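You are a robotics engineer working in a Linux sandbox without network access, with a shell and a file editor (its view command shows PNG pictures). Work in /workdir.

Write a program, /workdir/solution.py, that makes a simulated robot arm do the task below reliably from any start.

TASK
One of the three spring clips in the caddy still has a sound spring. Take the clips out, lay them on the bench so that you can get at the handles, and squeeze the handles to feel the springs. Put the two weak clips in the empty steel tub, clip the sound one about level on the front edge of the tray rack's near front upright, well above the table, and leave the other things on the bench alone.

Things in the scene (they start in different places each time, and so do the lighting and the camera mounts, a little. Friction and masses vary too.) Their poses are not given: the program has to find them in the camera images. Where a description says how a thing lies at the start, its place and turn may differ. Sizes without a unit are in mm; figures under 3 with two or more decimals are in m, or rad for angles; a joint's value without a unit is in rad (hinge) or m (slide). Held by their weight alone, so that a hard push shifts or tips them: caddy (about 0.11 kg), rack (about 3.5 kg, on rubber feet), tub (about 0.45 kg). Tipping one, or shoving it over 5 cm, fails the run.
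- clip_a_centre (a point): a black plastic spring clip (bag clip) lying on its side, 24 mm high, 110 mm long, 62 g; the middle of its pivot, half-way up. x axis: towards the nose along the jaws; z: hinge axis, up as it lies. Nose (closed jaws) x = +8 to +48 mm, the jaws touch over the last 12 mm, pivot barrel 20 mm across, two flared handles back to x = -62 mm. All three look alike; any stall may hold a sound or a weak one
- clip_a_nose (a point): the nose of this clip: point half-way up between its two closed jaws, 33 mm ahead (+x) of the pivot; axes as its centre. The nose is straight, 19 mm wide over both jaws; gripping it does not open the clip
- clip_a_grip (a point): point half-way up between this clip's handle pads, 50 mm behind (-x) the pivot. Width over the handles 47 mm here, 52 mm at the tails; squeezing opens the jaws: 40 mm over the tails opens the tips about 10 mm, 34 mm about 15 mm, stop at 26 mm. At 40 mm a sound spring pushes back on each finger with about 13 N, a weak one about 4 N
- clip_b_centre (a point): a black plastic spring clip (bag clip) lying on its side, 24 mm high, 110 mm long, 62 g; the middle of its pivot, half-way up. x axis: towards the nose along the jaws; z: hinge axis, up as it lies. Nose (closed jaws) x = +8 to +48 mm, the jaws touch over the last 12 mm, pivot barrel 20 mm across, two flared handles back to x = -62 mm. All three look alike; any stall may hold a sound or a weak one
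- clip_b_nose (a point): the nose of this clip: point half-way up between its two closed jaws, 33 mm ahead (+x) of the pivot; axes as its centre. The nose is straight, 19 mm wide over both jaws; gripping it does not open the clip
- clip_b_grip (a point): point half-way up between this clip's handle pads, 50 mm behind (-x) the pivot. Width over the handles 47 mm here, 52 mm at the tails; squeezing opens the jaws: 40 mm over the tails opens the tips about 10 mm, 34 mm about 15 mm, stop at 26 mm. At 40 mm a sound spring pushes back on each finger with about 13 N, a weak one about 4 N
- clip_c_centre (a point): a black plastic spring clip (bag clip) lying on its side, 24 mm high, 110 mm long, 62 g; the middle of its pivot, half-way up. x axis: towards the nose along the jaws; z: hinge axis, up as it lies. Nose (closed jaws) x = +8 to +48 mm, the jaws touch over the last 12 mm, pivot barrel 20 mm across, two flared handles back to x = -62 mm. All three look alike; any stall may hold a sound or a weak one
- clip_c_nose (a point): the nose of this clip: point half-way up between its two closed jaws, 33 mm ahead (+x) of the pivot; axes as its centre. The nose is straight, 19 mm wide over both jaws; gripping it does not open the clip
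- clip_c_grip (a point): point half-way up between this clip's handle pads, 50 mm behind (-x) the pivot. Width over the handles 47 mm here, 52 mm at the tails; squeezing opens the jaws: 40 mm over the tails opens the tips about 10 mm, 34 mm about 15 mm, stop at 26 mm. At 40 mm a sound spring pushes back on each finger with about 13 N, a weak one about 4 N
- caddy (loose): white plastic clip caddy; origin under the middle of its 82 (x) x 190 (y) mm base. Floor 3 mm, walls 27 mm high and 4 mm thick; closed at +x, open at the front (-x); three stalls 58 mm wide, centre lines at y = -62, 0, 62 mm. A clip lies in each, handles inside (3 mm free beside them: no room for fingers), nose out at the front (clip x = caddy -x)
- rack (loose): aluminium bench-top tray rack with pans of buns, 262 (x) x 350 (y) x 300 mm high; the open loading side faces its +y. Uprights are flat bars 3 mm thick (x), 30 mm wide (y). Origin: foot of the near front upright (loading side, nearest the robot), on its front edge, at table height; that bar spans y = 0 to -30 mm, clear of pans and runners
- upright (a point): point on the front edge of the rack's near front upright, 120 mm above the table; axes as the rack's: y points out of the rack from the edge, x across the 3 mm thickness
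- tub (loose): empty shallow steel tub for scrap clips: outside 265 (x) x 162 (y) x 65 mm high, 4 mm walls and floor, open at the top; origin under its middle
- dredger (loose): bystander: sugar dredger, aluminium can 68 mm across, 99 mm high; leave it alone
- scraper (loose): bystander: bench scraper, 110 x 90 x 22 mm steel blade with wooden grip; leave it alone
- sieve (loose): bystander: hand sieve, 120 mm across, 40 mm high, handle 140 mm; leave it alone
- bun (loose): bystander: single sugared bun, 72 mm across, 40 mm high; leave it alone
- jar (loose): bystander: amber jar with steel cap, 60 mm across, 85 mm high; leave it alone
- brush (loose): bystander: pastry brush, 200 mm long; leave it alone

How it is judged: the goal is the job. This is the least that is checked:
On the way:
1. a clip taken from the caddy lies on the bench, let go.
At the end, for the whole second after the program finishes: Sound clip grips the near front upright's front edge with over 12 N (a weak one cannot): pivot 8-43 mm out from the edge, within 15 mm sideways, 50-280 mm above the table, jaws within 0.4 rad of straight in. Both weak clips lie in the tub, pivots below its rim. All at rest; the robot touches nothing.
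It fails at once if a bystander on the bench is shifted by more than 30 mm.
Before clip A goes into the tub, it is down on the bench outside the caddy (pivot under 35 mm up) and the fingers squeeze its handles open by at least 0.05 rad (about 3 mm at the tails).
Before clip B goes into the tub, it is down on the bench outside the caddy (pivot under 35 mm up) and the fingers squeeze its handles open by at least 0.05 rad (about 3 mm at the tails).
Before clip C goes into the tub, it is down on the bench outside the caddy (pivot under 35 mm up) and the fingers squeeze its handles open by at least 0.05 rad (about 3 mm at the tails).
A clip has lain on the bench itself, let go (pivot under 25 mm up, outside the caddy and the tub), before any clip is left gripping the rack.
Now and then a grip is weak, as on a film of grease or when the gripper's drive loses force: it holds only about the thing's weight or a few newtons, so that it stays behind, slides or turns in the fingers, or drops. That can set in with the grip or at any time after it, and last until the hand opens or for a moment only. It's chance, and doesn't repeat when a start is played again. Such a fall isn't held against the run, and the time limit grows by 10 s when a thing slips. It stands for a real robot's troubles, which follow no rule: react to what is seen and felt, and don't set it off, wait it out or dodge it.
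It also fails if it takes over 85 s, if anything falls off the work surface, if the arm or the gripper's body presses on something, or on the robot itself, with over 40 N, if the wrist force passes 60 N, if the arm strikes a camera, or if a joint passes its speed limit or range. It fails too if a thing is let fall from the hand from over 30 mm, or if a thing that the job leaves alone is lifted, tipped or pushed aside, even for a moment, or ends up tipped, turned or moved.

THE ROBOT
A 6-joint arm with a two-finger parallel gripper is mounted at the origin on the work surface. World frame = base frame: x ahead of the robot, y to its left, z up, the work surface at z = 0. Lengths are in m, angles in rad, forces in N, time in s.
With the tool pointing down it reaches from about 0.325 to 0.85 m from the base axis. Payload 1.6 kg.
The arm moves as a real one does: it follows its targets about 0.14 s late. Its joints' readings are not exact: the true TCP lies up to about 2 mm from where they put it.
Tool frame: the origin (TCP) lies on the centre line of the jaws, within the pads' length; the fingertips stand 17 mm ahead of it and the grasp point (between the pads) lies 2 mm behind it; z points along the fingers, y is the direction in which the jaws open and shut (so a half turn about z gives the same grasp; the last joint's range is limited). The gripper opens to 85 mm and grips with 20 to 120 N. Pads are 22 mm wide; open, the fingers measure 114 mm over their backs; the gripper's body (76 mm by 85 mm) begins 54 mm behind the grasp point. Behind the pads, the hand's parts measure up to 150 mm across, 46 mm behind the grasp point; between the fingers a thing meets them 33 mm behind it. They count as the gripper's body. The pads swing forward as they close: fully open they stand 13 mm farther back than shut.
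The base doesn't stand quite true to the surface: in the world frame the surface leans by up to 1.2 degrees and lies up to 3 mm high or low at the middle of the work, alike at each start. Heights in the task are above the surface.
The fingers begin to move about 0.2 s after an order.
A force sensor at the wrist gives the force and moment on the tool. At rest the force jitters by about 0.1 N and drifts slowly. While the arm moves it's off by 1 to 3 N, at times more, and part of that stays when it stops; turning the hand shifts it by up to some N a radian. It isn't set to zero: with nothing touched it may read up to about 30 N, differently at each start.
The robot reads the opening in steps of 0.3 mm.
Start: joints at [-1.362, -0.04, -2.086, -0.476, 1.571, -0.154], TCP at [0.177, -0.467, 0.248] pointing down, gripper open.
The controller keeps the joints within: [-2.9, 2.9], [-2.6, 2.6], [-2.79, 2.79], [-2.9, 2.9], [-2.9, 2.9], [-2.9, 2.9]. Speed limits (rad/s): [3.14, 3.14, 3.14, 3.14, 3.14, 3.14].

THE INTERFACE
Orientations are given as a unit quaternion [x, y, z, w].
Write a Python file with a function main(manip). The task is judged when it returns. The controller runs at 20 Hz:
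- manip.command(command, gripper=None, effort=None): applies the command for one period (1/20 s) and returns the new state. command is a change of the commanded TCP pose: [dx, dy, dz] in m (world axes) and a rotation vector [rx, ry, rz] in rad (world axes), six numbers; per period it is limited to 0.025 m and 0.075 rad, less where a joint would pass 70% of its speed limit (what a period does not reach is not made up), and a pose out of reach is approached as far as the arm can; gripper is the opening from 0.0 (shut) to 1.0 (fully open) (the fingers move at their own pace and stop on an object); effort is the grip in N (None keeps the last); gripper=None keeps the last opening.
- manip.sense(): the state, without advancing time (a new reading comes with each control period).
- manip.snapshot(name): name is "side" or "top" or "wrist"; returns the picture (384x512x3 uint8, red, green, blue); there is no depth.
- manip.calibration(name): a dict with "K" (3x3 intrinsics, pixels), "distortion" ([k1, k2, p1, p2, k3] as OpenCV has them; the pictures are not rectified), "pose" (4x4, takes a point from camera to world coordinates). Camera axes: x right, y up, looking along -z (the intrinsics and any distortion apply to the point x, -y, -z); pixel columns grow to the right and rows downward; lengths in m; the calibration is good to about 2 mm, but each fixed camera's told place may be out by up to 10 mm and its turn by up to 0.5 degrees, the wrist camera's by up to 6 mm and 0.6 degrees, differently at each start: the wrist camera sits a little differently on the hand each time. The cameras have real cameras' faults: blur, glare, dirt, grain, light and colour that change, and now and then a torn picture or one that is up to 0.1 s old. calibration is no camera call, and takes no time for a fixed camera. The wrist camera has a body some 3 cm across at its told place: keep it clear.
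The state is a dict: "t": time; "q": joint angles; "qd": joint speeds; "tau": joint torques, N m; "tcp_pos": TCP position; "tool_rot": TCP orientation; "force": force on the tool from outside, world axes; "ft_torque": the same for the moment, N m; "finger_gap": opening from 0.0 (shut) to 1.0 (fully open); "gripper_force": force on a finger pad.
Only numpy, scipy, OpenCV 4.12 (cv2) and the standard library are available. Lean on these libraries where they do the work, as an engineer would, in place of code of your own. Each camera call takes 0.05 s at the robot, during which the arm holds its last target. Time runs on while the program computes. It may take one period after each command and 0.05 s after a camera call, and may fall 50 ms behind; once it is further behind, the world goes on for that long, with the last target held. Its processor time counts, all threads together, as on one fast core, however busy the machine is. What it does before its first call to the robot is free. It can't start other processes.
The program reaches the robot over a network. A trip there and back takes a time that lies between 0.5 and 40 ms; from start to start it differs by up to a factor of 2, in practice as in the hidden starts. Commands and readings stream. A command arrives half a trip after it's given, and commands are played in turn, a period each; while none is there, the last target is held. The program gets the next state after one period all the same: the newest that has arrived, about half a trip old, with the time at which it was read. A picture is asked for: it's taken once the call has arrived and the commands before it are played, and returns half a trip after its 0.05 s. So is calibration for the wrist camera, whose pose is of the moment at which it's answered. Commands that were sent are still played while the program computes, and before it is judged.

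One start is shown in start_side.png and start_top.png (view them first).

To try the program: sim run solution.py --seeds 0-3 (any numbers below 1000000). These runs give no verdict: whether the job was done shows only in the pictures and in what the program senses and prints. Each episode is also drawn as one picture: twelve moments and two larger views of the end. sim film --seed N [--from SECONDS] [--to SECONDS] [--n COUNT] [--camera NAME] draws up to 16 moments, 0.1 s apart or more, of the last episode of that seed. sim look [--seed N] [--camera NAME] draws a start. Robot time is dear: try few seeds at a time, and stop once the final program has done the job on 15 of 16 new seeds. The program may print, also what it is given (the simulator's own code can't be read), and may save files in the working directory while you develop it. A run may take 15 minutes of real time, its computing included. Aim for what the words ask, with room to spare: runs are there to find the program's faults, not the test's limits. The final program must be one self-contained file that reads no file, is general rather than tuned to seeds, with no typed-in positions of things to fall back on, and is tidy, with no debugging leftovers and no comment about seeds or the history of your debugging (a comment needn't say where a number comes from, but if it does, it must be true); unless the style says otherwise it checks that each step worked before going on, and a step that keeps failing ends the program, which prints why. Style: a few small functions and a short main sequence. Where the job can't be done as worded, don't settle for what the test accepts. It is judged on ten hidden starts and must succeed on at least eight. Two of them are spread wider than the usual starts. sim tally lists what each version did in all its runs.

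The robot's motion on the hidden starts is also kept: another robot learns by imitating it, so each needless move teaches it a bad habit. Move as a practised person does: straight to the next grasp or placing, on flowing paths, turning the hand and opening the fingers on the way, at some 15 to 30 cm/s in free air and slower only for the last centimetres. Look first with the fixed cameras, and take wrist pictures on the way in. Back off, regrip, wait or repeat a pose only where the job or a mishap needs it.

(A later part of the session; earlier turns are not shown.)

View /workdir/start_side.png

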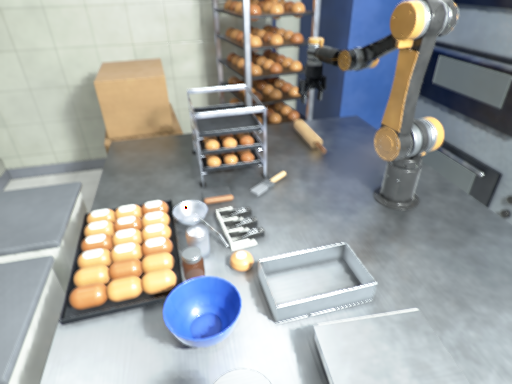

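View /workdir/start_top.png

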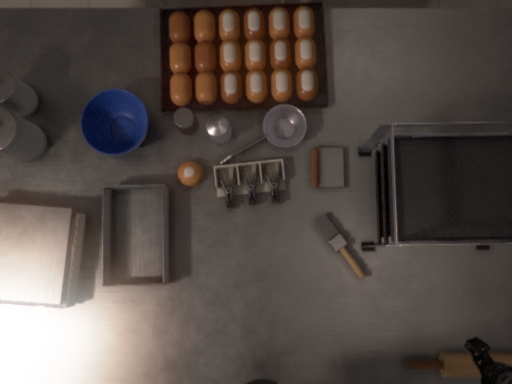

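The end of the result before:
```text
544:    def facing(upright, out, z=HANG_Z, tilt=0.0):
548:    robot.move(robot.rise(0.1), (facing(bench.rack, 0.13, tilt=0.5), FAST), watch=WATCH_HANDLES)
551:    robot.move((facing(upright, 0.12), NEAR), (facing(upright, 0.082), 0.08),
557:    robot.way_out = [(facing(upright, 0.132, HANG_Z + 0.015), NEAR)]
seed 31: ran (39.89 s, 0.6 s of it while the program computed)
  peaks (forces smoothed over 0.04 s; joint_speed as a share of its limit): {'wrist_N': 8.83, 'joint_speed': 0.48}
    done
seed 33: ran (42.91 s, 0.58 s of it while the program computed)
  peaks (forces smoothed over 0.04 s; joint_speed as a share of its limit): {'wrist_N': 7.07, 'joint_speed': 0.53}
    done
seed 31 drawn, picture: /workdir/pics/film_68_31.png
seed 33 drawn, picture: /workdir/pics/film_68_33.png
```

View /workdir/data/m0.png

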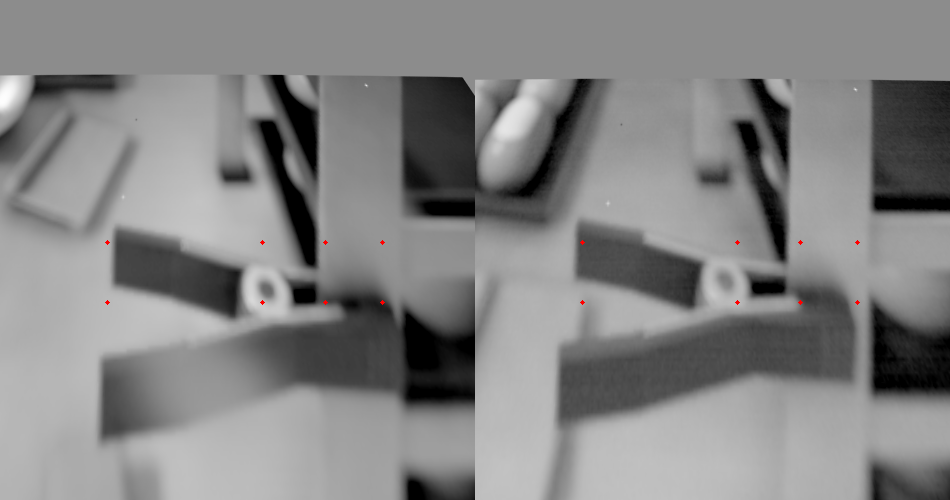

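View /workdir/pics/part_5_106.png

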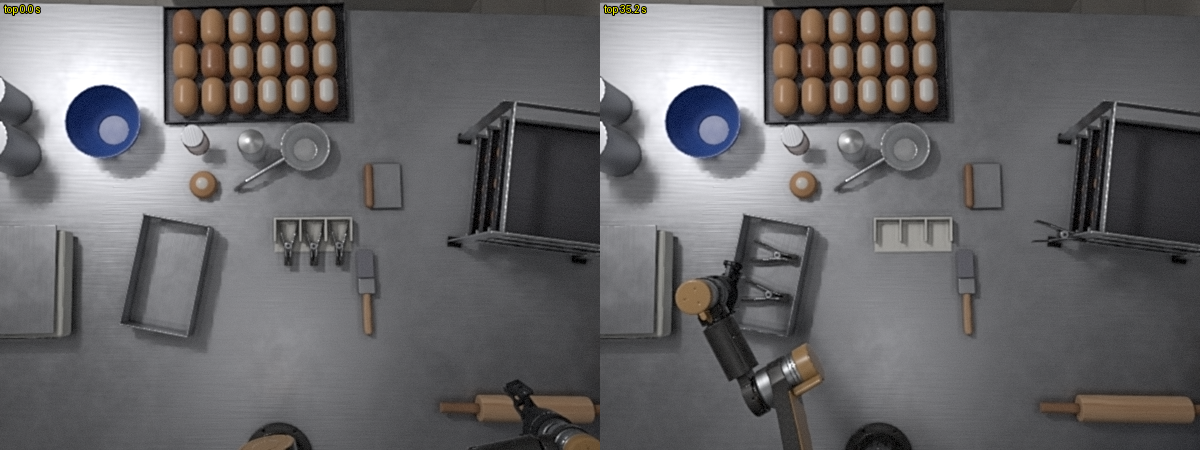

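```bash
cd /workdir && md5sum solution.py && sim run solution.py --seeds 200-207 2>&1 | tail -120
```

```bash
cd /workdir && cat solution.py; cat dev/ends.py
```

```text
3ed93bd4dae93ef5ffc733ee29e12f22  solution.py
seed 200: ran (37.67 s, 0.65 s of it while the program computed)
  peaks (forces smoothed over 0.04 s; joint_speed as a share of its limit): {'wrist_N': 8.56, 'joint_speed': 0.57}
  printed:
    the spring pushes back with 2.8 N
    the spring pushes back with 10.8 N
    the spring pushes back with 2.7 N
    done
seed 201: ran (39.23 s, 0.64 s of it while the program computed)
  peaks (forces smoothed over 0.04 s; joint_speed as a share of its limit): {'wrist_N': 8.7, 'joint_speed': 0.53}
  printed:
    the spring pushes back with 2.6 N
    the spring pushes back with 11.0 N
    the spring pushes back with 2.5 N
    done
seed 202: ran (35.14 s, 0.59 s of it while the program computed)
  peaks (forces smoothed over 0.04 s; joint_speed as a share of its limit): {'wrist_N': 7.41, 'joint_speed': 0.55}
  printed:
    the spring pushes back with 2.6 N
    the spring pushes back with 10.7 N
    the spring pushes back with 2.6 N
    done
seed 203: ran (37.52 s, 0.6 s of it while the program computed)
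  peaks (forces smoothed over 0.04 s; joint_speed as a share of its limit): {'wrist_N': 12.71, 'joint_speed': 0.56}
  printed:
    the spring pushes back with 2.8 N
    the spring pushes back with 10.8 N
    the spring pushes back with 2.8 N
    done
seed 204: ran (35.14 s, 0.62 s of it while the program computed)
  peaks (forces smoothed over 0.04 s; joint_speed as a share of its limit): {'wrist_N': 8.01, 'joint_speed': 0.56}
  printed:
    the spring pushes back with 2.7 N
    the spring pushes back with 10.9 N
    the spring pushes back with 2.9 N
    done
seed 205: ran (39.13 s, 0.71 s of it while the program computed)
  peaks (forces smoothed over 0.04 s; joint_speed as a share of its limit): {'wrist_N': 7.49, 'joint_speed': 0.52}
  printed:
    the spring pushes back with 3.0 N
    the spring pushes back with 11.0 N
    the spring pushes back with 2.7 N
    done
seed 206: ran (36.26 s, 0.69 s of it while the program computed)
  peaks (forces smoothed over 0.04 s; joint_speed as a share of its limit): {'wrist_N': 8.68, 'joint_speed': 0.51}
  printed:
    the spring pushes back with 10.7 N
    the spring pushes back with 2.7 N
    the spring pushes back with 2.6 N
    done
seed 207: ran (34.72 s, 0.62 s of it while the program computed)
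  peaks (forces smoothed over 0.04 s; joint_speed as a share of its limit): {'wrist_N': 8.89, 'joint_speed': 0.39}
  printed:
    the spring pushes back with 2.6 N
    the spring pushes back with 2.7 N
    the spring pushes back with 10.8 N
    done
seed 200 drawn, picture: /workdir/pics/film_76_200.png
seed 201 drawn, picture: /workdir/pics/film_76_201.png
seed 202 drawn, picture: /workdir/pics/film_76_202.png
seed 203 drawn, picture: /workdir/pics/film_76_203.png
seed 204 drawn, picture: /workdir/pics/film_76_204.png
seed 205 drawn, picture: /workdir/pics/film_76_205.png
seed 206 drawn, picture: /workdir/pics/film_76_206.png
seed 207 drawn, picture: /workdir/pics/film_76_207.png
8 run
```

```text
"""Feel three spring clips, bin the two weak ones and clip the sound one on the tray rack.

All places are in the bench frame: the world frame, leaned so that the bench is z = 0.
A thing's pose is (x, y, heading); a clip's is that of its pivot, heading from nose to handles.
The hand's pose is (x, y, z, heading, tilt), heading towards the wrist camera's side.
"""
import contextlib

import cv2
import numpy as np
from scipy import ndimage
from scipy.spatial.transform import Rotation

cv2.setNumThreads(1)

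# The bench in the world frame, measured by touching it with the fingertips.
BENCH_LEAN = Rotation.from_rotvec([-0.0075, 0.012, 0.0])
BENCH_ORIGIN = np.array([0.0, 0.0, 0.0044])

# What the fit to the pads' outline gives on average, over many camera mountings.
OUTLINE_BIAS = np.array([0.0019, -0.0009, 0.0026])

PERIOD = 0.05
STROKE = 0.085                          # the gripper's full opening
MIN_REACH = 0.338
FAST, NEAR, SLOW = 0.36, 0.2, 0.12      # peak speeds: free air, close to things, last centimetres
CLIMB_RATE, TURN_RATE = 0.24, 1.4       # near the base, a faster climb outruns the wrist joint

STALLS = (-0.062, 0.0, 0.062)
STALL_PIVOT = -0.028                    # a seated clip's pivot, along the caddy
NOSE, HANDLES = -0.033, 0.051           # where a clip is gripped, from its pivot
CLIP_BOUNDS = (-0.05, 0.064, -0.027, 0.027)
CADDY_FLOOR, TUB_FLOOR = 0.003, 0.004
GRIP_Z = 0.0215                         # TCP above whatever a gripped clip lies on
TRAVEL_Z, HANG_Z = 0.125, 0.19
NOSE_OPEN, HANDLES_OPEN = 0.037, 0.068  # finger gaps
LIGHT_GRIP, FIRM_GRIP = 25, 38          # the firm one holds a sound spring at its stop
SOUND_FORCE = 6.0                       # between a weak and a sound spring's push at a 40 mm gap
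ATTEMPTS = 4

# Signs of a slip: the most the gap may change, the least force on a pad. A clip held by its nose
# stays just above the bench, so only its loss matters; one held by its handles must not even droop.
WATCH_NOSE, WATCH_HANDLES = (0.004, -np.inf), (0.0008, 8.0)


class Mishap(Exception):
    """A step did not work; the clip has to be found and gripped again."""


class GiveUp(Exception):
    """The job cannot go on."""


def ahead(pose, x, y=0.0, turn=0.0):
    """The pose that lies at (x, y, turn) in the frame of `pose`."""
    c, s = np.cos(pose[2]), np.sin(pose[2])
    return np.array([pose[0] + c * x - s * y, pose[1] + s * x + c * y, pose[2] + turn])


def relative(place, pose):
    """The (x, y) of `place` in the frame of `pose`."""
    c, s, x, y = np.cos(pose[2]), np.sin(pose[2]), place[0] - pose[0], place[1] - pose[1]
    return c * x + s * y, c * y - s * x


def within(place, pose, bounds):
    """Whether `place` lies inside the bounds (x0, x1, y0, y1) in the frame of `pose`."""
    x, y = relative(place, pose)
    return (bounds[0] < x) & (x < bounds[1]) & (bounds[2] < y) & (y < bounds[3])


def hand(pose, z, tilt=0.0):
    """The hand pose over `pose`, its heading kept within the last joint's range."""
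    bearing = np.arctan2(pose[1], pose[0]) - 0.2
    twist = (pose[2] - bearing + np.pi) % (2 * np.pi) - np.pi
    return np.array([pose[0], pose[1], z, bearing + np.clip(twist, -2.8, 2.8), tilt])


# ---------------------------------------------------------------- seeing

class View:
    """The median of a few pictures, as log brightness, with the camera's place."""

    def __init__(self, manip, camera):
        grey = [cv2.cvtColor(manip.snapshot(camera), cv2.COLOR_RGB2GRAY) for _ in range(3)]
        self.light = np.log(np.sort(grey, axis=0)[1].astype(np.float32) + 8)
        self.blank = float(np.median(self.light[::4, ::4]))
        told = manip.calibration(camera)
        self.K, self.k1 = np.asarray(told["K"]), told["distortion"][0]
        pose = np.asarray(told["pose"])
        self.axes = BENCH_LEAN.inv().as_matrix() @ pose[:3, :3] * [1, -1, -1]
        self.place = BENCH_LEAN.inv().apply(pose[:3, 3] - BENCH_ORIGIN)

    def pixels(self, points):
        rays = ((points - self.place) @ self.axes).astype(np.float32)
        x, y = rays[..., 0] / rays[..., 2], rays[..., 1] / rays[..., 2]
        bend = 1 + self.k1 * (x * x + y * y)
        return [np.float32(self.K[i, i] * bend * w + self.K[i, 2]) for i, w in enumerate((x, y))]

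    def sample(self, points):
        """Brightness at which a 2-D array of points in space is seen."""
        return cv2.remap(self.light, *self.pixels(points), cv2.INTER_LINEAR, borderValue=self.blank)

    def plan(self, centre, z, cells, cell):
        """The plane at height z as seen from straight above: rows along x, columns along y."""
        steps = np.arange(-cells, cells + 1) * cell
        x, y = np.meshgrid(centre[0] + steps, centre[1] + steps, indexing="ij")
        return self.sample(np.dstack([x, y, np.full_like(x, z)]))

    def hide(self, pose, bounds):
        """Paint out a known thing, so that a search for a lost clip passes it over."""
        corners = [(*ahead(pose, x, y)[:2], 0.02) for x in bounds[:2] for y in bounds[2:]]
        outline = cv2.convexHull(np.int32(self.pixels(np.array(corners))).T.copy())
        cv2.fillConvexPoly(self.light, outline, self.blank)


def scan(view, model, guess, reach, turns, cell, base):
    """Score a model on a grid of poses round `guess`; return the best score and pose."""
    score, radius, heights = model
    n, rim = int(reach / cell), int(radius / cell) + 2
    plans = [view.plan(guess, base + z, n + rim, cell) for z in heights]

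    def box_means(plan, heading):
        turn = cv2.getRotationMatrix2D((n + rim, n + rim), -np.degrees(heading), 1)
        sums = cv2.integral(cv2.warpAffine(plan, turn, plan.shape, borderMode=cv2.BORDER_REPLICATE))

        def box(x, y, long, wide):
            """Mean brightness of a box in the thing's frame, for every place of the thing."""
            rows, cols = (max(1, round(size / cell)) for size in (long, wide))
            i, j = rim + round(x / cell - (rows - 1) / 2), rim + round(y / cell - (cols - 1) / 2)
            a, b, c, d = (sums[p:p + 2 * n + 1, q:q + 2 * n + 1]
                          for p in (i, i + rows) for q in (j, j + cols))
            return np.float32(a - b - c + d) / (rows * cols)
        return box

    best = (-np.inf, None)
    for heading in guess[2] + turns:
        scores = score(*(box_means(plan, heading) for plan in plans))
        peak = np.unravel_index(scores.argmax(), scores.shape)
        if scores[peak] > best[0]:
            best = scores[peak], ahead((*guess[:2], heading), *(np.array(peak) - n) * cell)
    return best


def find(view, model, guess, reach, turn, cell, base=0.0):
    """Coarse, then fine search for a thing within `reach` and `turn` of a guess."""
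    step = 1.5 * cell / model[1]
    count = int(turn / step)
    _, pose = scan(view, model, guess, reach, np.arange(-count, count + 1) * step, cell, base)
    fine = np.linspace(-step, step, 7) if count else np.zeros(1)
    return scan(view, model, pose, 2 * cell, fine, cell / 3, base)


def all_of(cues):
    """A score that is high only if every cue is there."""
    return (np.min(cues, axis=0) + np.mean(cues, axis=0)) / 2


def caddy_score(box):
    """White walls, brighter than what lies on either side, and three dark noses."""
    walls = [box(0.011, y, 0.046, 0.004)
             - np.maximum(box(0.011, y - 0.006, 0.046, 0.004), box(0.011, y + 0.006, 0.046, 0.004))
             for y in (-0.093, -0.031, 0.031, 0.093)]
    walls += [box(0.039, y, 0.004, 0.09)
              - np.maximum(box(0.033, y, 0.004, 0.09), box(0.045, y, 0.004, 0.09))
              for y in (-0.045, 0.045)]
    noses = [box(-0.06, y + 0.028, 0.024, 0.012) - box(-0.06, y, 0.024, 0.016) for y in STALLS]
    return np.mean(walls, axis=0) + 0.3 * np.minimum(all_of(noses), 0.5)


def tub_score(rim, floor):
    """A sharp rim all round, and a dark line on the visible side of each long wall's foot."""
    def sharpness(strip):
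        b = np.array([strip(0.003 * k) for k in range(-2, 3)])
        return np.sqrt(np.clip((2 * b[1:-1] - b[:-2] - b[2:]).max(axis=0), 0, 0.3))

    sides = [np.mean([sharpness(lambda d: rim(x, y + d, 0.08, 0.003)) for x in (-0.085, 0, 0.085)], 0)
             for y in (-0.079, 0.079)]
    ends = [np.mean([sharpness(lambda d: rim(x + d, y, 0.003, 0.07)) for y in (-0.038, 0.038)], 0)
            for x in (-0.1305, 0.1305)]
    feet = [floor(x, y + 0.009, 0.11, 0.006) + floor(x, y - 0.015, 0.11, 0.009)
            - 2 * floor(x, y, 0.11, 0.006) for x in (-0.058, 0.058) for y in (-0.083, 0.075)]
    return all_of(sides + ends) + 0.5 * all_of(np.clip(feet, 0, 0.35))


def foot_score(box):
    """The black rubber foot, on both sides of the upright and darker than the bench round it."""
    sides = [np.minimum(box(s * 0.017, -0.008, 0.006, 0.016), box(s * 0.007, 0.007, 0.008, 0.006))
             - box(s * 0.007, -0.008, 0.008, 0.018) for s in (-1, 1)]
    return all_of(sides)


def rack_score(box):
    """Both front feet, with clear bench round them and dark pans behind."""
    near = np.min([box(-0.018, -0.010, 0.006, 0.02), box(0.026, -0.002, 0.02, 0.012),
                   box(0, 0.009, 0.024, 0.008)], axis=0) - box(-0.007, -0.014, 0.008, 0.026)
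    far = np.minimum(box(0.253, 0.010, 0.012, 0.008), box(0.232, -0.006, 0.02, 0.016)) \
        - box(0.253, -0.014, 0.010, 0.026)
    pans = [box(x, -0.005, 0.05, 0.03) - box(x, -0.12, 0.05, 0.10) for x in (0.07, 0.13, 0.19)]
    return all_of([near, far, np.minimum(np.min(pans, axis=0), 0.4)])


def spring_score(box):
    """The bright coil round a clip's dark pivot pin, and its legs along the handles and jaws."""
    around = np.linspace(0, 2 * np.pi, 8, endpoint=False)
    ring = [box(0.0058 * np.cos(a), 0.0058 * np.sin(a), 0.003, 0.003) for a in around]
    coil = all_of(ring) - box(0, 0, 0.003, 0.003)
    legs = [2 * box(x, s * y, 0.005, 0.002) - box(x, s * (y - 0.004), 0.005, 0.002)
            - box(x, s * (y + 0.004), 0.005, 0.002)
            for s in (-1, 1) for x, y in ((0.015, 0.0105), (0.021, 0.0125), (0.027, 0.0145))]
    slot = box(-0.018, -0.005, 0.012, 0.003) + box(-0.018, 0.005, 0.012, 0.003) \
        - 2 * box(-0.018, 0, 0.012, 0.003)
    lines = np.clip(0.5 * np.mean(legs, axis=0) + 0.25 * slot, 0, None)
    return np.clip(4 * coil - 0.6, 0, 1) * (coil + lines)


def clip_score(body, top):
    """A dark nose and two dark flared handles with bench round them; the spring if that side is up."""
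    nose = [body(-0.03, s * 0.020, 0.03, 0.008) - body(-0.03, s * 0.004, 0.03, 0.008) for s in (-1, 1)]
    tip = body(-0.056, 0, 0.008, 0.016) - body(-0.040, 0, 0.010, 0.016)
    handles = [np.mean([body(x, s * (y + out), 0.01, 0.005) - body(x, s * y, 0.01, 0.005)
                        for x, y in ((0.036, 0.0175), (0.046, 0.0195), (0.056, 0.022))], axis=0)
               for s in (-1, 1) for out in (-0.016, 0.016)]
    cues = np.minimum(nose + [tip] + handles, 0.5)
    mean = cues.mean(axis=0)
    return (2 * cues.min(axis=0) + mean) / 3 + np.clip(spring_score(top), 0, 5 * np.maximum(mean, 0))


# A model: its score, the radius within which its boxes lie, the heights of the planes it looks at.
CADDY = (caddy_score, 0.11, [0.027])
TUB = (tub_score, 0.14, [0.065, 0.002])
RACK = (rack_score, 0.27, [0.005])
FOOT = (foot_score, 0.025, [0.001])
CLIP = (clip_score, 0.07, [0.022, 0.027])


def wrist_camera_shift(view, tcp, tool):
    """How far the wrist camera sits from its told place (tool frame), from the open pads' outline."""
    run = np.linspace(0, 1, 12)[:, None]
    edges = [((-0.008, s * 0.0425, 0.004), (0.009, s * 0.0425, 0.004), (0, -s, 0)) for s in (-1, 1)]
    edges += [((0.011, s * 0.043, 0.004), (0.011, s * 0.047, 0.004), (1, 0, 0)) for s in (-1, 1)]
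    edges += [((-0.011, 0.0425, 0.0), (-0.011, 0.0425, -0.025), (-1, 0, 0))]
    line = np.vstack([np.array(a) + run * np.subtract(b, a) for a, b, _ in edges])
    outward = 0.001 * np.repeat([edge[2] for edge in edges], len(run), axis=0)
    outside, inside = tcp + tool.apply(line + outward), tcp + tool.apply(line - outward)

    def contrast(shifts):
        moved = tool.apply(shifts)[:, None]
        return (np.exp(view.sample(outside - moved)) - np.exp(view.sample(inside - moved))).mean(axis=1)

    grid = np.mgrid[-8:9, -8:9, -8:9].reshape(3, -1).T * 0.001
    coarse = grid[contrast(grid).argmax()]
    fine = coarse + grid / 5
    return fine[contrast(fine).argmax()] - OUTLINE_BIAS


# ---------------------------------------------------------------- moving

def orientation(pose):
    return Rotation.from_euler("ZYX", [pose[3], pose[4], np.pi])


def leg_time(start, end, speed):
    """How long a leg takes within its peak speed and the speeds that the joints can follow."""
    way = end - start
    swing = np.arctan2(end[1], end[0]) - np.arctan2(start[1], start[0])
    times = (np.linalg.norm(way[:3]) / speed, abs(way[2]) / CLIMB_RATE,
             np.linalg.norm(way[3:]) / TURN_RATE, abs(way[3] - swing) / 1.8)
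    return max(0.35, np.pi / 2 * max(times))


class Robot:
    """Smooth moves, finger moves and wrist pictures; keeps the commanded hand pose."""

    def __init__(self, manip):
        self.manip, self.state = manip, manip.sense()
        self.pose, self.sent = np.r_[self.tcp, self.tool.as_euler("ZYX")[:2]], self.tool
        self.effort, self.ordered_gap, self.held_gap = LIGHT_GRIP, STROKE, self.gap
        self.grip_point = NOSE          # where along the clip the hand last took hold,
        self.gripped_at = self.here     # and where the hand was then
        self.way_out = []               # legs that lead clear of things, ahead of the next move
        self.camera_shift = wrist_camera_shift(View(manip, "wrist"), self.tcp, self.tool)

    @property
    def tcp(self):
        return BENCH_LEAN.inv().apply(self.state["tcp_pos"] - BENCH_ORIGIN)

    @property
    def tool(self):
        return BENCH_LEAN.inv() * Rotation.from_quat(self.state["tool_rot"])

    @property
    def gap(self):
        return self.state["finger_gap"] * STROKE

    @property
    def here(self):
        return self.pose[[0, 1, 3]]

    def step(self, pose, gap=None):
        turn = (orientation(pose) * self.sent.inv()).as_rotvec()
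        change = BENCH_LEAN.apply([pose[:3] - self.pose[:3], turn]).ravel()
        self.ordered_gap = self.ordered_gap if gap is None else gap
        self.state = self.manip.command(change, self.ordered_gap / STROKE, self.effort)
        self.pose, self.sent = pose, orientation(pose)

    def move(self, *legs, gap=None, watch=(np.inf, -np.inf), max_force=np.inf):
        """Flow through legs of (pose, peak speed), each starting before the last has ended.

        `gap` is ordered once the way out is over. A slip, as `watch` defines it, or a force
        beyond `max_force` stops the move with a Mishap.
        """
        leaving, legs, self.way_out = len(self.way_out), self.way_out + list(legs), []
        poses = np.array([self.pose] + [pose for pose, _ in legs])
        spans = np.array([leg_time(start, *leg) for start, leg in zip(poses, legs)])
< truncated lines 316-376 >
...1.0, 0.003),
                                find(self.top, TUB, (0.42, 0.28, 0), 0.22, 0.6, 0.003),
                                find(self.top, RACK, (0.5, -0.33, 0), 0.22, 0.45, 0.003))
            if min(scores) > 0.2:
                break
        else:
            raise GiveUp("the top camera does not show the caddy, the tub and the rack")
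        self.caddy, self.tub, self.rack = poses
        self.stalls = list(STALLS)      # the stalls still to be emptied, nearest the rack first
        self.binned, self.parked = [], []
        self.hung = False

    def stalled(self):
        return [ahead(self.caddy, STALL_PIVOT, y) for y in self.stalls]

    def align(self, caddy):
        """Take the top camera's error from where the wrist camera sees the caddy."""
        error = np.r_[(caddy - self.caddy)[:2], 0]
        self.top.place += error
        self.caddy, self.tub, self.rack = caddy, self.tub + error, self.rack + error

    def in_tub(self, pose):
        return within(pose, self.tub, (-0.128, 0.128, -0.077, 0.077))

    def clear_of_rack(self, pose):
        """`pose`, moved out from the rack's front as far as a hand hovering there needs."""
        out = 0.19 if self.hung else 0.1
        while within(pose, self.rack, (-0.1, 0.36, -0.45, out)):
            pose = np.r_[ahead((*pose[:2], self.rack[2]), 0, 0.01)[:2], pose[2]]
        return pose

    def room(self, poses, points):
        """The distance from `points` on clips at `poses` (3 x n) to the nearest other thing."""
        plan = self.top.plan(self.CENTRE, 0.01, self.CELLS, self.CELL)
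        taken = ndimage.binary_opening(ndimage.gaussian_gradient_magnitude(plan, 1.2) > 0.035)
        places = (np.indices(plan.shape) - self.CELLS) * self.CELL + self.CENTRE[:, None, None]
        solids = [(self.caddy, (-0.08, 0.045, -0.1, 0.1)), (self.tub, (-0.15, 0.15, -0.1, 0.1)),
                  (self.rack, (-0.04, 0.3, -0.35, 0.04))]
        solids += [(clip, CLIP_BOUNDS) for clip in self.parked]
        solids += [(self.rack, (-0.07, 0.07, 0, 0.135))] if self.hung else []
        for pose, bounds in solids:
            taken |= within(places, pose, bounds)
        distance = ndimage.distance_transform_edt(~taken) * self.CELL
        cells = [(ahead(poses, *p)[:2] - self.CENTRE[:, None]) / self.CELL + self.CELLS for p in points]
        return np.array([ndimage.map_coordinates(distance, cell, order=1) for cell in cells])

    def crowding(self, poses, along):
        """How far the open hand, working `along` clips at `poses`, comes too near to things."""
        room = self.room(poses, [(x, y) for x in along for y in (-0.045, 0, 0.045)])
        return np.maximum(0, 0.022 - room).sum(axis=0)

    def is_clip(self, score, pose):
        """A clip lying spring down matches faintly: believe that only where all was bare before."""
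        if score > 0.7 or score < 0.27:
            return score > 0.7
        points = [(-0.01, 0), (0.02, 0), (0.05, -0.02), (0.05, 0.02)]
        return (all(self.in_tub(ahead(pose, *point)) for point in points)
                or self.room(pose[:, None], points).min() > 0)

    def free_spot(self, clip, along=(-0.045, -0.01, 0.025, 0.06)):
        """A clear place just ahead of `clip`, turned if need be as the tub and rack want it."""
        poses = np.mgrid[0.2:0.62:0.008, -0.28:0.28:0.008, -0.6:1.9:0.2].reshape(3, -1)
        reach = np.min([np.hypot(*ahead(poses, x)[:2]) for x in (NOSE, 0, HANDLES)], axis=0)
        poses = poses[:, reach > MIN_REACH + 0.008]
        detour = (np.hypot(*(poses[:2].T - ahead(clip, -0.1)[:2]).T)
                  + 0.07 * np.abs(poses[2] - clip[2]) + 0.03 * np.abs(poses[2] - np.pi / 2))
        return poses[:, (detour + 5 * self.crowding(poses, along)).argmin()]

    def tub_place(self):
        """Across the tub, in the half that is farther from the clips already in it."""
        places = [ahead(self.tub, x, -0.011, np.pi / 2) for x in (0.048, -0.048)]
        return max(places, key=lambda p: sum(np.hypot(*(p - c)[:2]) for c in self.binned))


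# ---------------------------------------------------------------- the steps

def go_to_caddy(robot, bench):
    """Go round the rack's near corner to the caddy, and return the view down on it."""
    start, corner = robot.pose, bench.rack[:2]
    goal = hand(ahead(bench.caddy, -0.065, 0.6 * STALLS[0]), TRAVEL_Z)
    way = np.r_[(goal - start)[:2], 0, (goal - start)[3:]]
    via = start + way * np.clip((corner - start[:2]) @ way[:2] / (way[:2] @ way[:2]), 0.3, 0.75)
    away = via[:2] - corner
    via[:2] = corner + away * max(1, 0.15 / np.linalg.norm(away))
    robot.move((via, FAST), (goal, FAST), gap=NOSE_OPEN)
    for _ in range(ATTEMPTS):
        view = robot.look()
        score, caddy = find(view, CADDY, bench.caddy, 0.035, 0.1, 0.002)
        if score > 0.2:
            bench.align(caddy)
            return view
    raise GiveUp("the wrist camera does not show the caddy")


def next_in_caddy(robot, bench, view):
    """Return the next stall's clip; without a `view` of it, take one on the way in."""
    seated = ahead(bench.caddy, STALL_PIVOT, bench.stalls.pop(0))
    if view is None:
        robot.move((hand(ahead(seated, NOSE), TRAVEL_Z), FAST), gap=NOSE_OPEN)
        view = robot.look()
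    score, clip = find(view, CLIP, seated, 0.025, 0.3, 0.0015, CADDY_FLOOR)
    return clip if score > 0.45 else find_lost_clip(robot, bench, seated)


def reach_down(robot, bench, clip, point, z, gap):
    """Bring the open fingers down round the clip, at `point` along it."""
    grip = ahead(clip, point)
    if within(grip, bench.rack, (-0.055, 0.32, -0.4, 0.055)):
        raise GiveUp("a clip lies too close to the rack to be gripped")
    robot.grip_point, robot.gripped_at = point, grip
    robot.move((hand(grip, z + 0.04), FAST), (hand(grip, z), SLOW), gap=gap, max_force=10)


def close_on(robot, order, gaps, min_force, reopen, rise=0.0):
    """Close the fingers and return the pad force; a grip that feels wrong is taken once more."""
    for _ in range(2):
        force = robot.fingers(order, rise)
        if gaps[0] < robot.gap < gaps[1] and force > min_force:
            return force
        felt = f"the grip feels wrong: {force:.1f} N at {1000 * robot.gap:.0f} mm"
        robot.fingers(reopen, -rise)
    raise Mishap(felt)


def lay_out(robot, bench, clip):
    """Draw a clip out by its nose and lay it on clear bench; return where it is seen to lie."""
    spot = bench.free_spot(clip)
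    nose, there, z = ahead(clip, NOSE), ahead(spot, NOSE), CADDY_FLOOR + GRIP_Z
    pull = 0.06 if within(ahead(clip, HANDLES), bench.caddy, (-0.04, 0.04, -0.1, 0.1)) else 0.0
    robot.effort = LIGHT_GRIP
    reach_down(robot, bench, clip, NOSE, z, NOSE_OPEN)
    close_on(robot, 0.0, (0.014, 0.022), LIGHT_GRIP / 2, NOSE_OPEN)
    robot.move((hand(ahead(nose, -pull), z + 0.03), NEAR), (hand(there, z + 0.03), FAST),
               (hand(there, GRIP_Z + 0.001), SLOW), watch=WATCH_NOSE)
    robot.fingers(HANDLES_OPEN)
    score, clip = find(robot.look(0), CLIP, spot, 0.015, 0.15, 0.0015)
    if score < 0.2 or not within(clip, spot, (-0.016, 0.016, -0.007, 0.007)):
        raise Mishap("the clip does not lie where it was put")
    return ahead(spot, relative(clip, spot)[0])     # the fingers have centred it sideways


def spring_is_sound(robot):
    """Squeeze the handles between the open fingers to a 40 mm gap, and feel them push back."""
    robot.effort, robot.grip_point, robot.gripped_at = FIRM_GRIP, HANDLES, robot.here
    force = close_on(robot, 0.040, (0.038, 0.042), 0.7, HANDLES_OPEN, rise=0.002)
    print(f"the spring pushes back with {force:.1f} N")
    return force > SOUND_FORCE


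def grip_handles(robot, effort):
    """Squeeze on to the stop, where the handles lie flat against the pads."""
    robot.effort = effort
    close_on(robot, 0.0, (0.020, 0.030), effort / 2, HANDLES_OPEN, rise=0.003)


def put_in_tub(robot, bench):
    place = bench.tub_place()
    grip = ahead(place, HANDLES)
    grip_handles(robot, LIGHT_GRIP)
    robot.move(robot.rise(TRAVEL_Z), (hand(grip, TRAVEL_Z), FAST),
               (hand(grip, TUB_FLOOR + GRIP_Z + 0.005), NEAR), watch=WATCH_HANDLES, max_force=15)
    robot.fingers(0.062)
    robot.way_out = [robot.rise(TRAVEL_Z)]
    bench.binned.append(place)


def hang(robot, bench):
    """Carry the open clip to the upright, nose up so that the camera sees the foot, and let it bite."""
    def facing(upright, out, z=HANG_Z, tilt=0.0):
        return hand(ahead(upright, 0, out, np.pi / 2), z, tilt)

    grip_handles(robot, FIRM_GRIP)
    robot.move(robot.rise(0.1), (facing(bench.rack, 0.13, tilt=0.5), FAST), watch=WATCH_HANDLES)
    score, foot = find(robot.look(), FOOT, bench.rack, 0.018, 0, 0.0015)
    upright = foot if score > 0.1 else bench.rack
    robot.move((facing(upright, 0.12), NEAR), (facing(upright, 0.082), 0.08),
               watch=WATCH_HANDLES, max_force=8)
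    if robot.fingers(0.049) > 3.5:      # only a bar in the jaws stops the handles short of this gap
        robot.fingers(0.0)
        raise Mishap("the jaws did not close on the upright")
    robot.fingers(HANDLES_OPEN)
    robot.way_out = [(facing(upright, 0.132, HANG_Z + 0.015), NEAR)]
    bench.hung = True


def park(robot, bench, clip):
    """Leave the sound clip lying for now: on the upright it would hang in the hand's way."""
    robot.fingers(HANDLES_OPEN)
    robot.way_out = [robot.rise(TRAVEL_Z)]
    bench.parked.append(clip)


def unpark(robot, bench):
    left = bench.parked.pop()
    clip = look_closely(robot, bench, left)
    return find_lost_clip(robot, bench, left) if clip is None else clip


# ---------------------------------------------------------------- after a mishap

def let_go(robot, bench):
    """Free the hand, first laying down a clip that it still holds; return where the clip should be."""
    z, last = robot.pose[2], robot.here
    if np.hypot(*(last - robot.gripped_at)[:2]) < 0.1:      # it may have stayed behind
        last = (last + robot.gripped_at) / 2
    last = ahead(last, -robot.grip_point)
    if z > TRAVEL_Z and within(robot.here, bench.rack, (-0.05, 0.05, 0, 0.12)):
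        robot.move((hand(ahead(robot.here, 0.05), z), NEAR))
    robot.fingers(robot.ordered_gap)
    if robot.ordered_gap == 0 and robot.gap > 0.012 and z > 0.035:
        legs = [(robot.rise(TUB_FLOOR + GRIP_Z + 0.003)[0], SLOW)]
        if z > 0.06:                    # a slanting descent lays a drooping clip flat
            spot = bench.free_spot(ahead(robot.here, 0.05), along=np.linspace(-0.045, 0.15, 6))
            grip = ahead(spot, HANDLES)
            legs = [robot.rise(max(z, 0.175)), (hand(ahead(grip, -0.07), 0.175), FAST),
                    (hand(grip, GRIP_Z + 0.004), SLOW)]
        with contextlib.suppress(Mishap):
            robot.move(*legs, max_force=15)
        last = robot.here               # it may have come to lie either way round
    robot.fingers(0.062 if robot.gap > 0.02 else NOSE_OPEN)
    robot.way_out = [robot.rise(max(robot.pose[2], TRAVEL_Z))]
    return last


def look_from_above(robot, bench, guess, z):
    """Hover so that `guess` is in full view; the clips that are accounted for are painted out."""
    above = ahead(guess, np.interp(z, (TRAVEL_Z, 0.3), (-0.035, -0.01)))
    robot.move((hand(bench.clear_of_rack(above), z), FAST), gap=HANDLES_OPEN)
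    view = robot.look()
    for other in bench.stalled() + bench.binned + bench.parked:
        view.hide(other, CLIP_BOUNDS)
    return view


def look_closely(robot, bench, guess):
    """Return the pose of a loose clip that should lie at `guess`, or None if it is not there."""
    view = look_from_above(robot, bench, guess, TRAVEL_Z)
    score, clip = find(view, CLIP, guess, 0.015, 0.3, 0.0015)
    return clip if bench.is_clip(score, clip) else None


def find_lost_clip(robot, bench, last):
    """Search round the place where a clip last was: from close by, then from higher up."""
    for shift, z, reach in ((0, 0.17, 0.07), (0, 0.3, 0.18), (0.13, 0.3, 0.18), (-0.13, 0.3, 0.18)):
        view = look_from_above(robot, bench, ahead(last, shift), z)
        view.light[215:, :240] = view.light[215:, 345:] = view.light[320:] = view.blank  # the hand
        if z > 0.2:
            view.hide(bench.caddy, (-0.045, 0.045, -0.1, 0.1))
        for _ in range(3):
            score, clip = find(view, CLIP, ahead(last, shift), reach, np.pi, 0.0025)
            if score < 0.27:
                break
            seen = look_closely(robot, bench, clip) if bench.is_clip(score, clip) else None
            if seen is not None:
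                return seen
            view.hide(clip, (-0.05, 0, -0.012, 0.012))
    raise GiveUp("a clip was lost and cannot be found")


# ---------------------------------------------------------------- the job

def feel_and_deliver(robot, bench, clip):
    """Lay the clip out if its handles are hemmed in, feel its spring and take it where it belongs."""
    if bench.crowding(clip[:, None], along=(0.04, 0.06))[0] > 0.025:
        clip = lay_out(robot, bench, clip)
        robot.move((hand(ahead(clip, HANDLES), GRIP_Z), NEAR))
    else:
        reach_down(robot, bench, clip, HANDLES, GRIP_Z, HANDLES_OPEN)
    if not spring_is_sound(robot):
        put_in_tub(robot, bench)
    elif bench.hung or bench.parked:
        raise GiveUp("a second spring feels sound")
    elif any(within(ahead(c, NOSE), bench.rack, (-0.2, 0.2, 0, 0.21)) for c in bench.stalled()):
        park(robot, bench, clip)
    else:
        hang(robot, bench)


def deal_with(robot, bench, clip):
    """See one clip through, starting again from wherever a mishap leaves it."""
    for attempts_left in reversed(range(ATTEMPTS)):
        try:
            feel_and_deliver(robot, bench, clip)
            return
        except Mishap as mishap:
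            print("mishap:", mishap)
        last = let_go(robot, bench)
        if not attempts_left:
            raise GiveUp("one clip went wrong again and again")
        clip = find_lost_clip(robot, bench, last)
        if bench.in_tub(clip):
            bench.binned.append(clip)
            return


def main(manip):
    try:
        bench, robot = Bench(manip), Robot(manip)
        view = go_to_caddy(robot, bench)
        while bench.stalls:
            deal_with(robot, bench, next_in_caddy(robot, bench, view))
            view = None
        if bench.parked:
            deal_with(robot, bench, unpark(robot, bench))
        if robot.way_out:
            robot.move()
        robot.wait(4)
        print("done" if bench.hung else "no spring felt sound")
    except GiveUp as reason:
        print("giving up:", reason)
import cv2,numpy as np,sys,glob
I=[cv2.imread(sorted(glob.glob('/workdir/pics/film_*_%s.png'%i))[-1])[675:,600:][60:400,40:] for i in sys.argv[1:]]
I=[np.clip(a*(120/np.median(a)),0,255).astype(np.uint8) for a in I]; I+=[I[0]*0]*(-len(I)%3)
cv2.imwrite('/workdir/data/m1.png',np.vstack([np.hstack(I[r:r+3]) for r in range(0,len(I),3)]))
```

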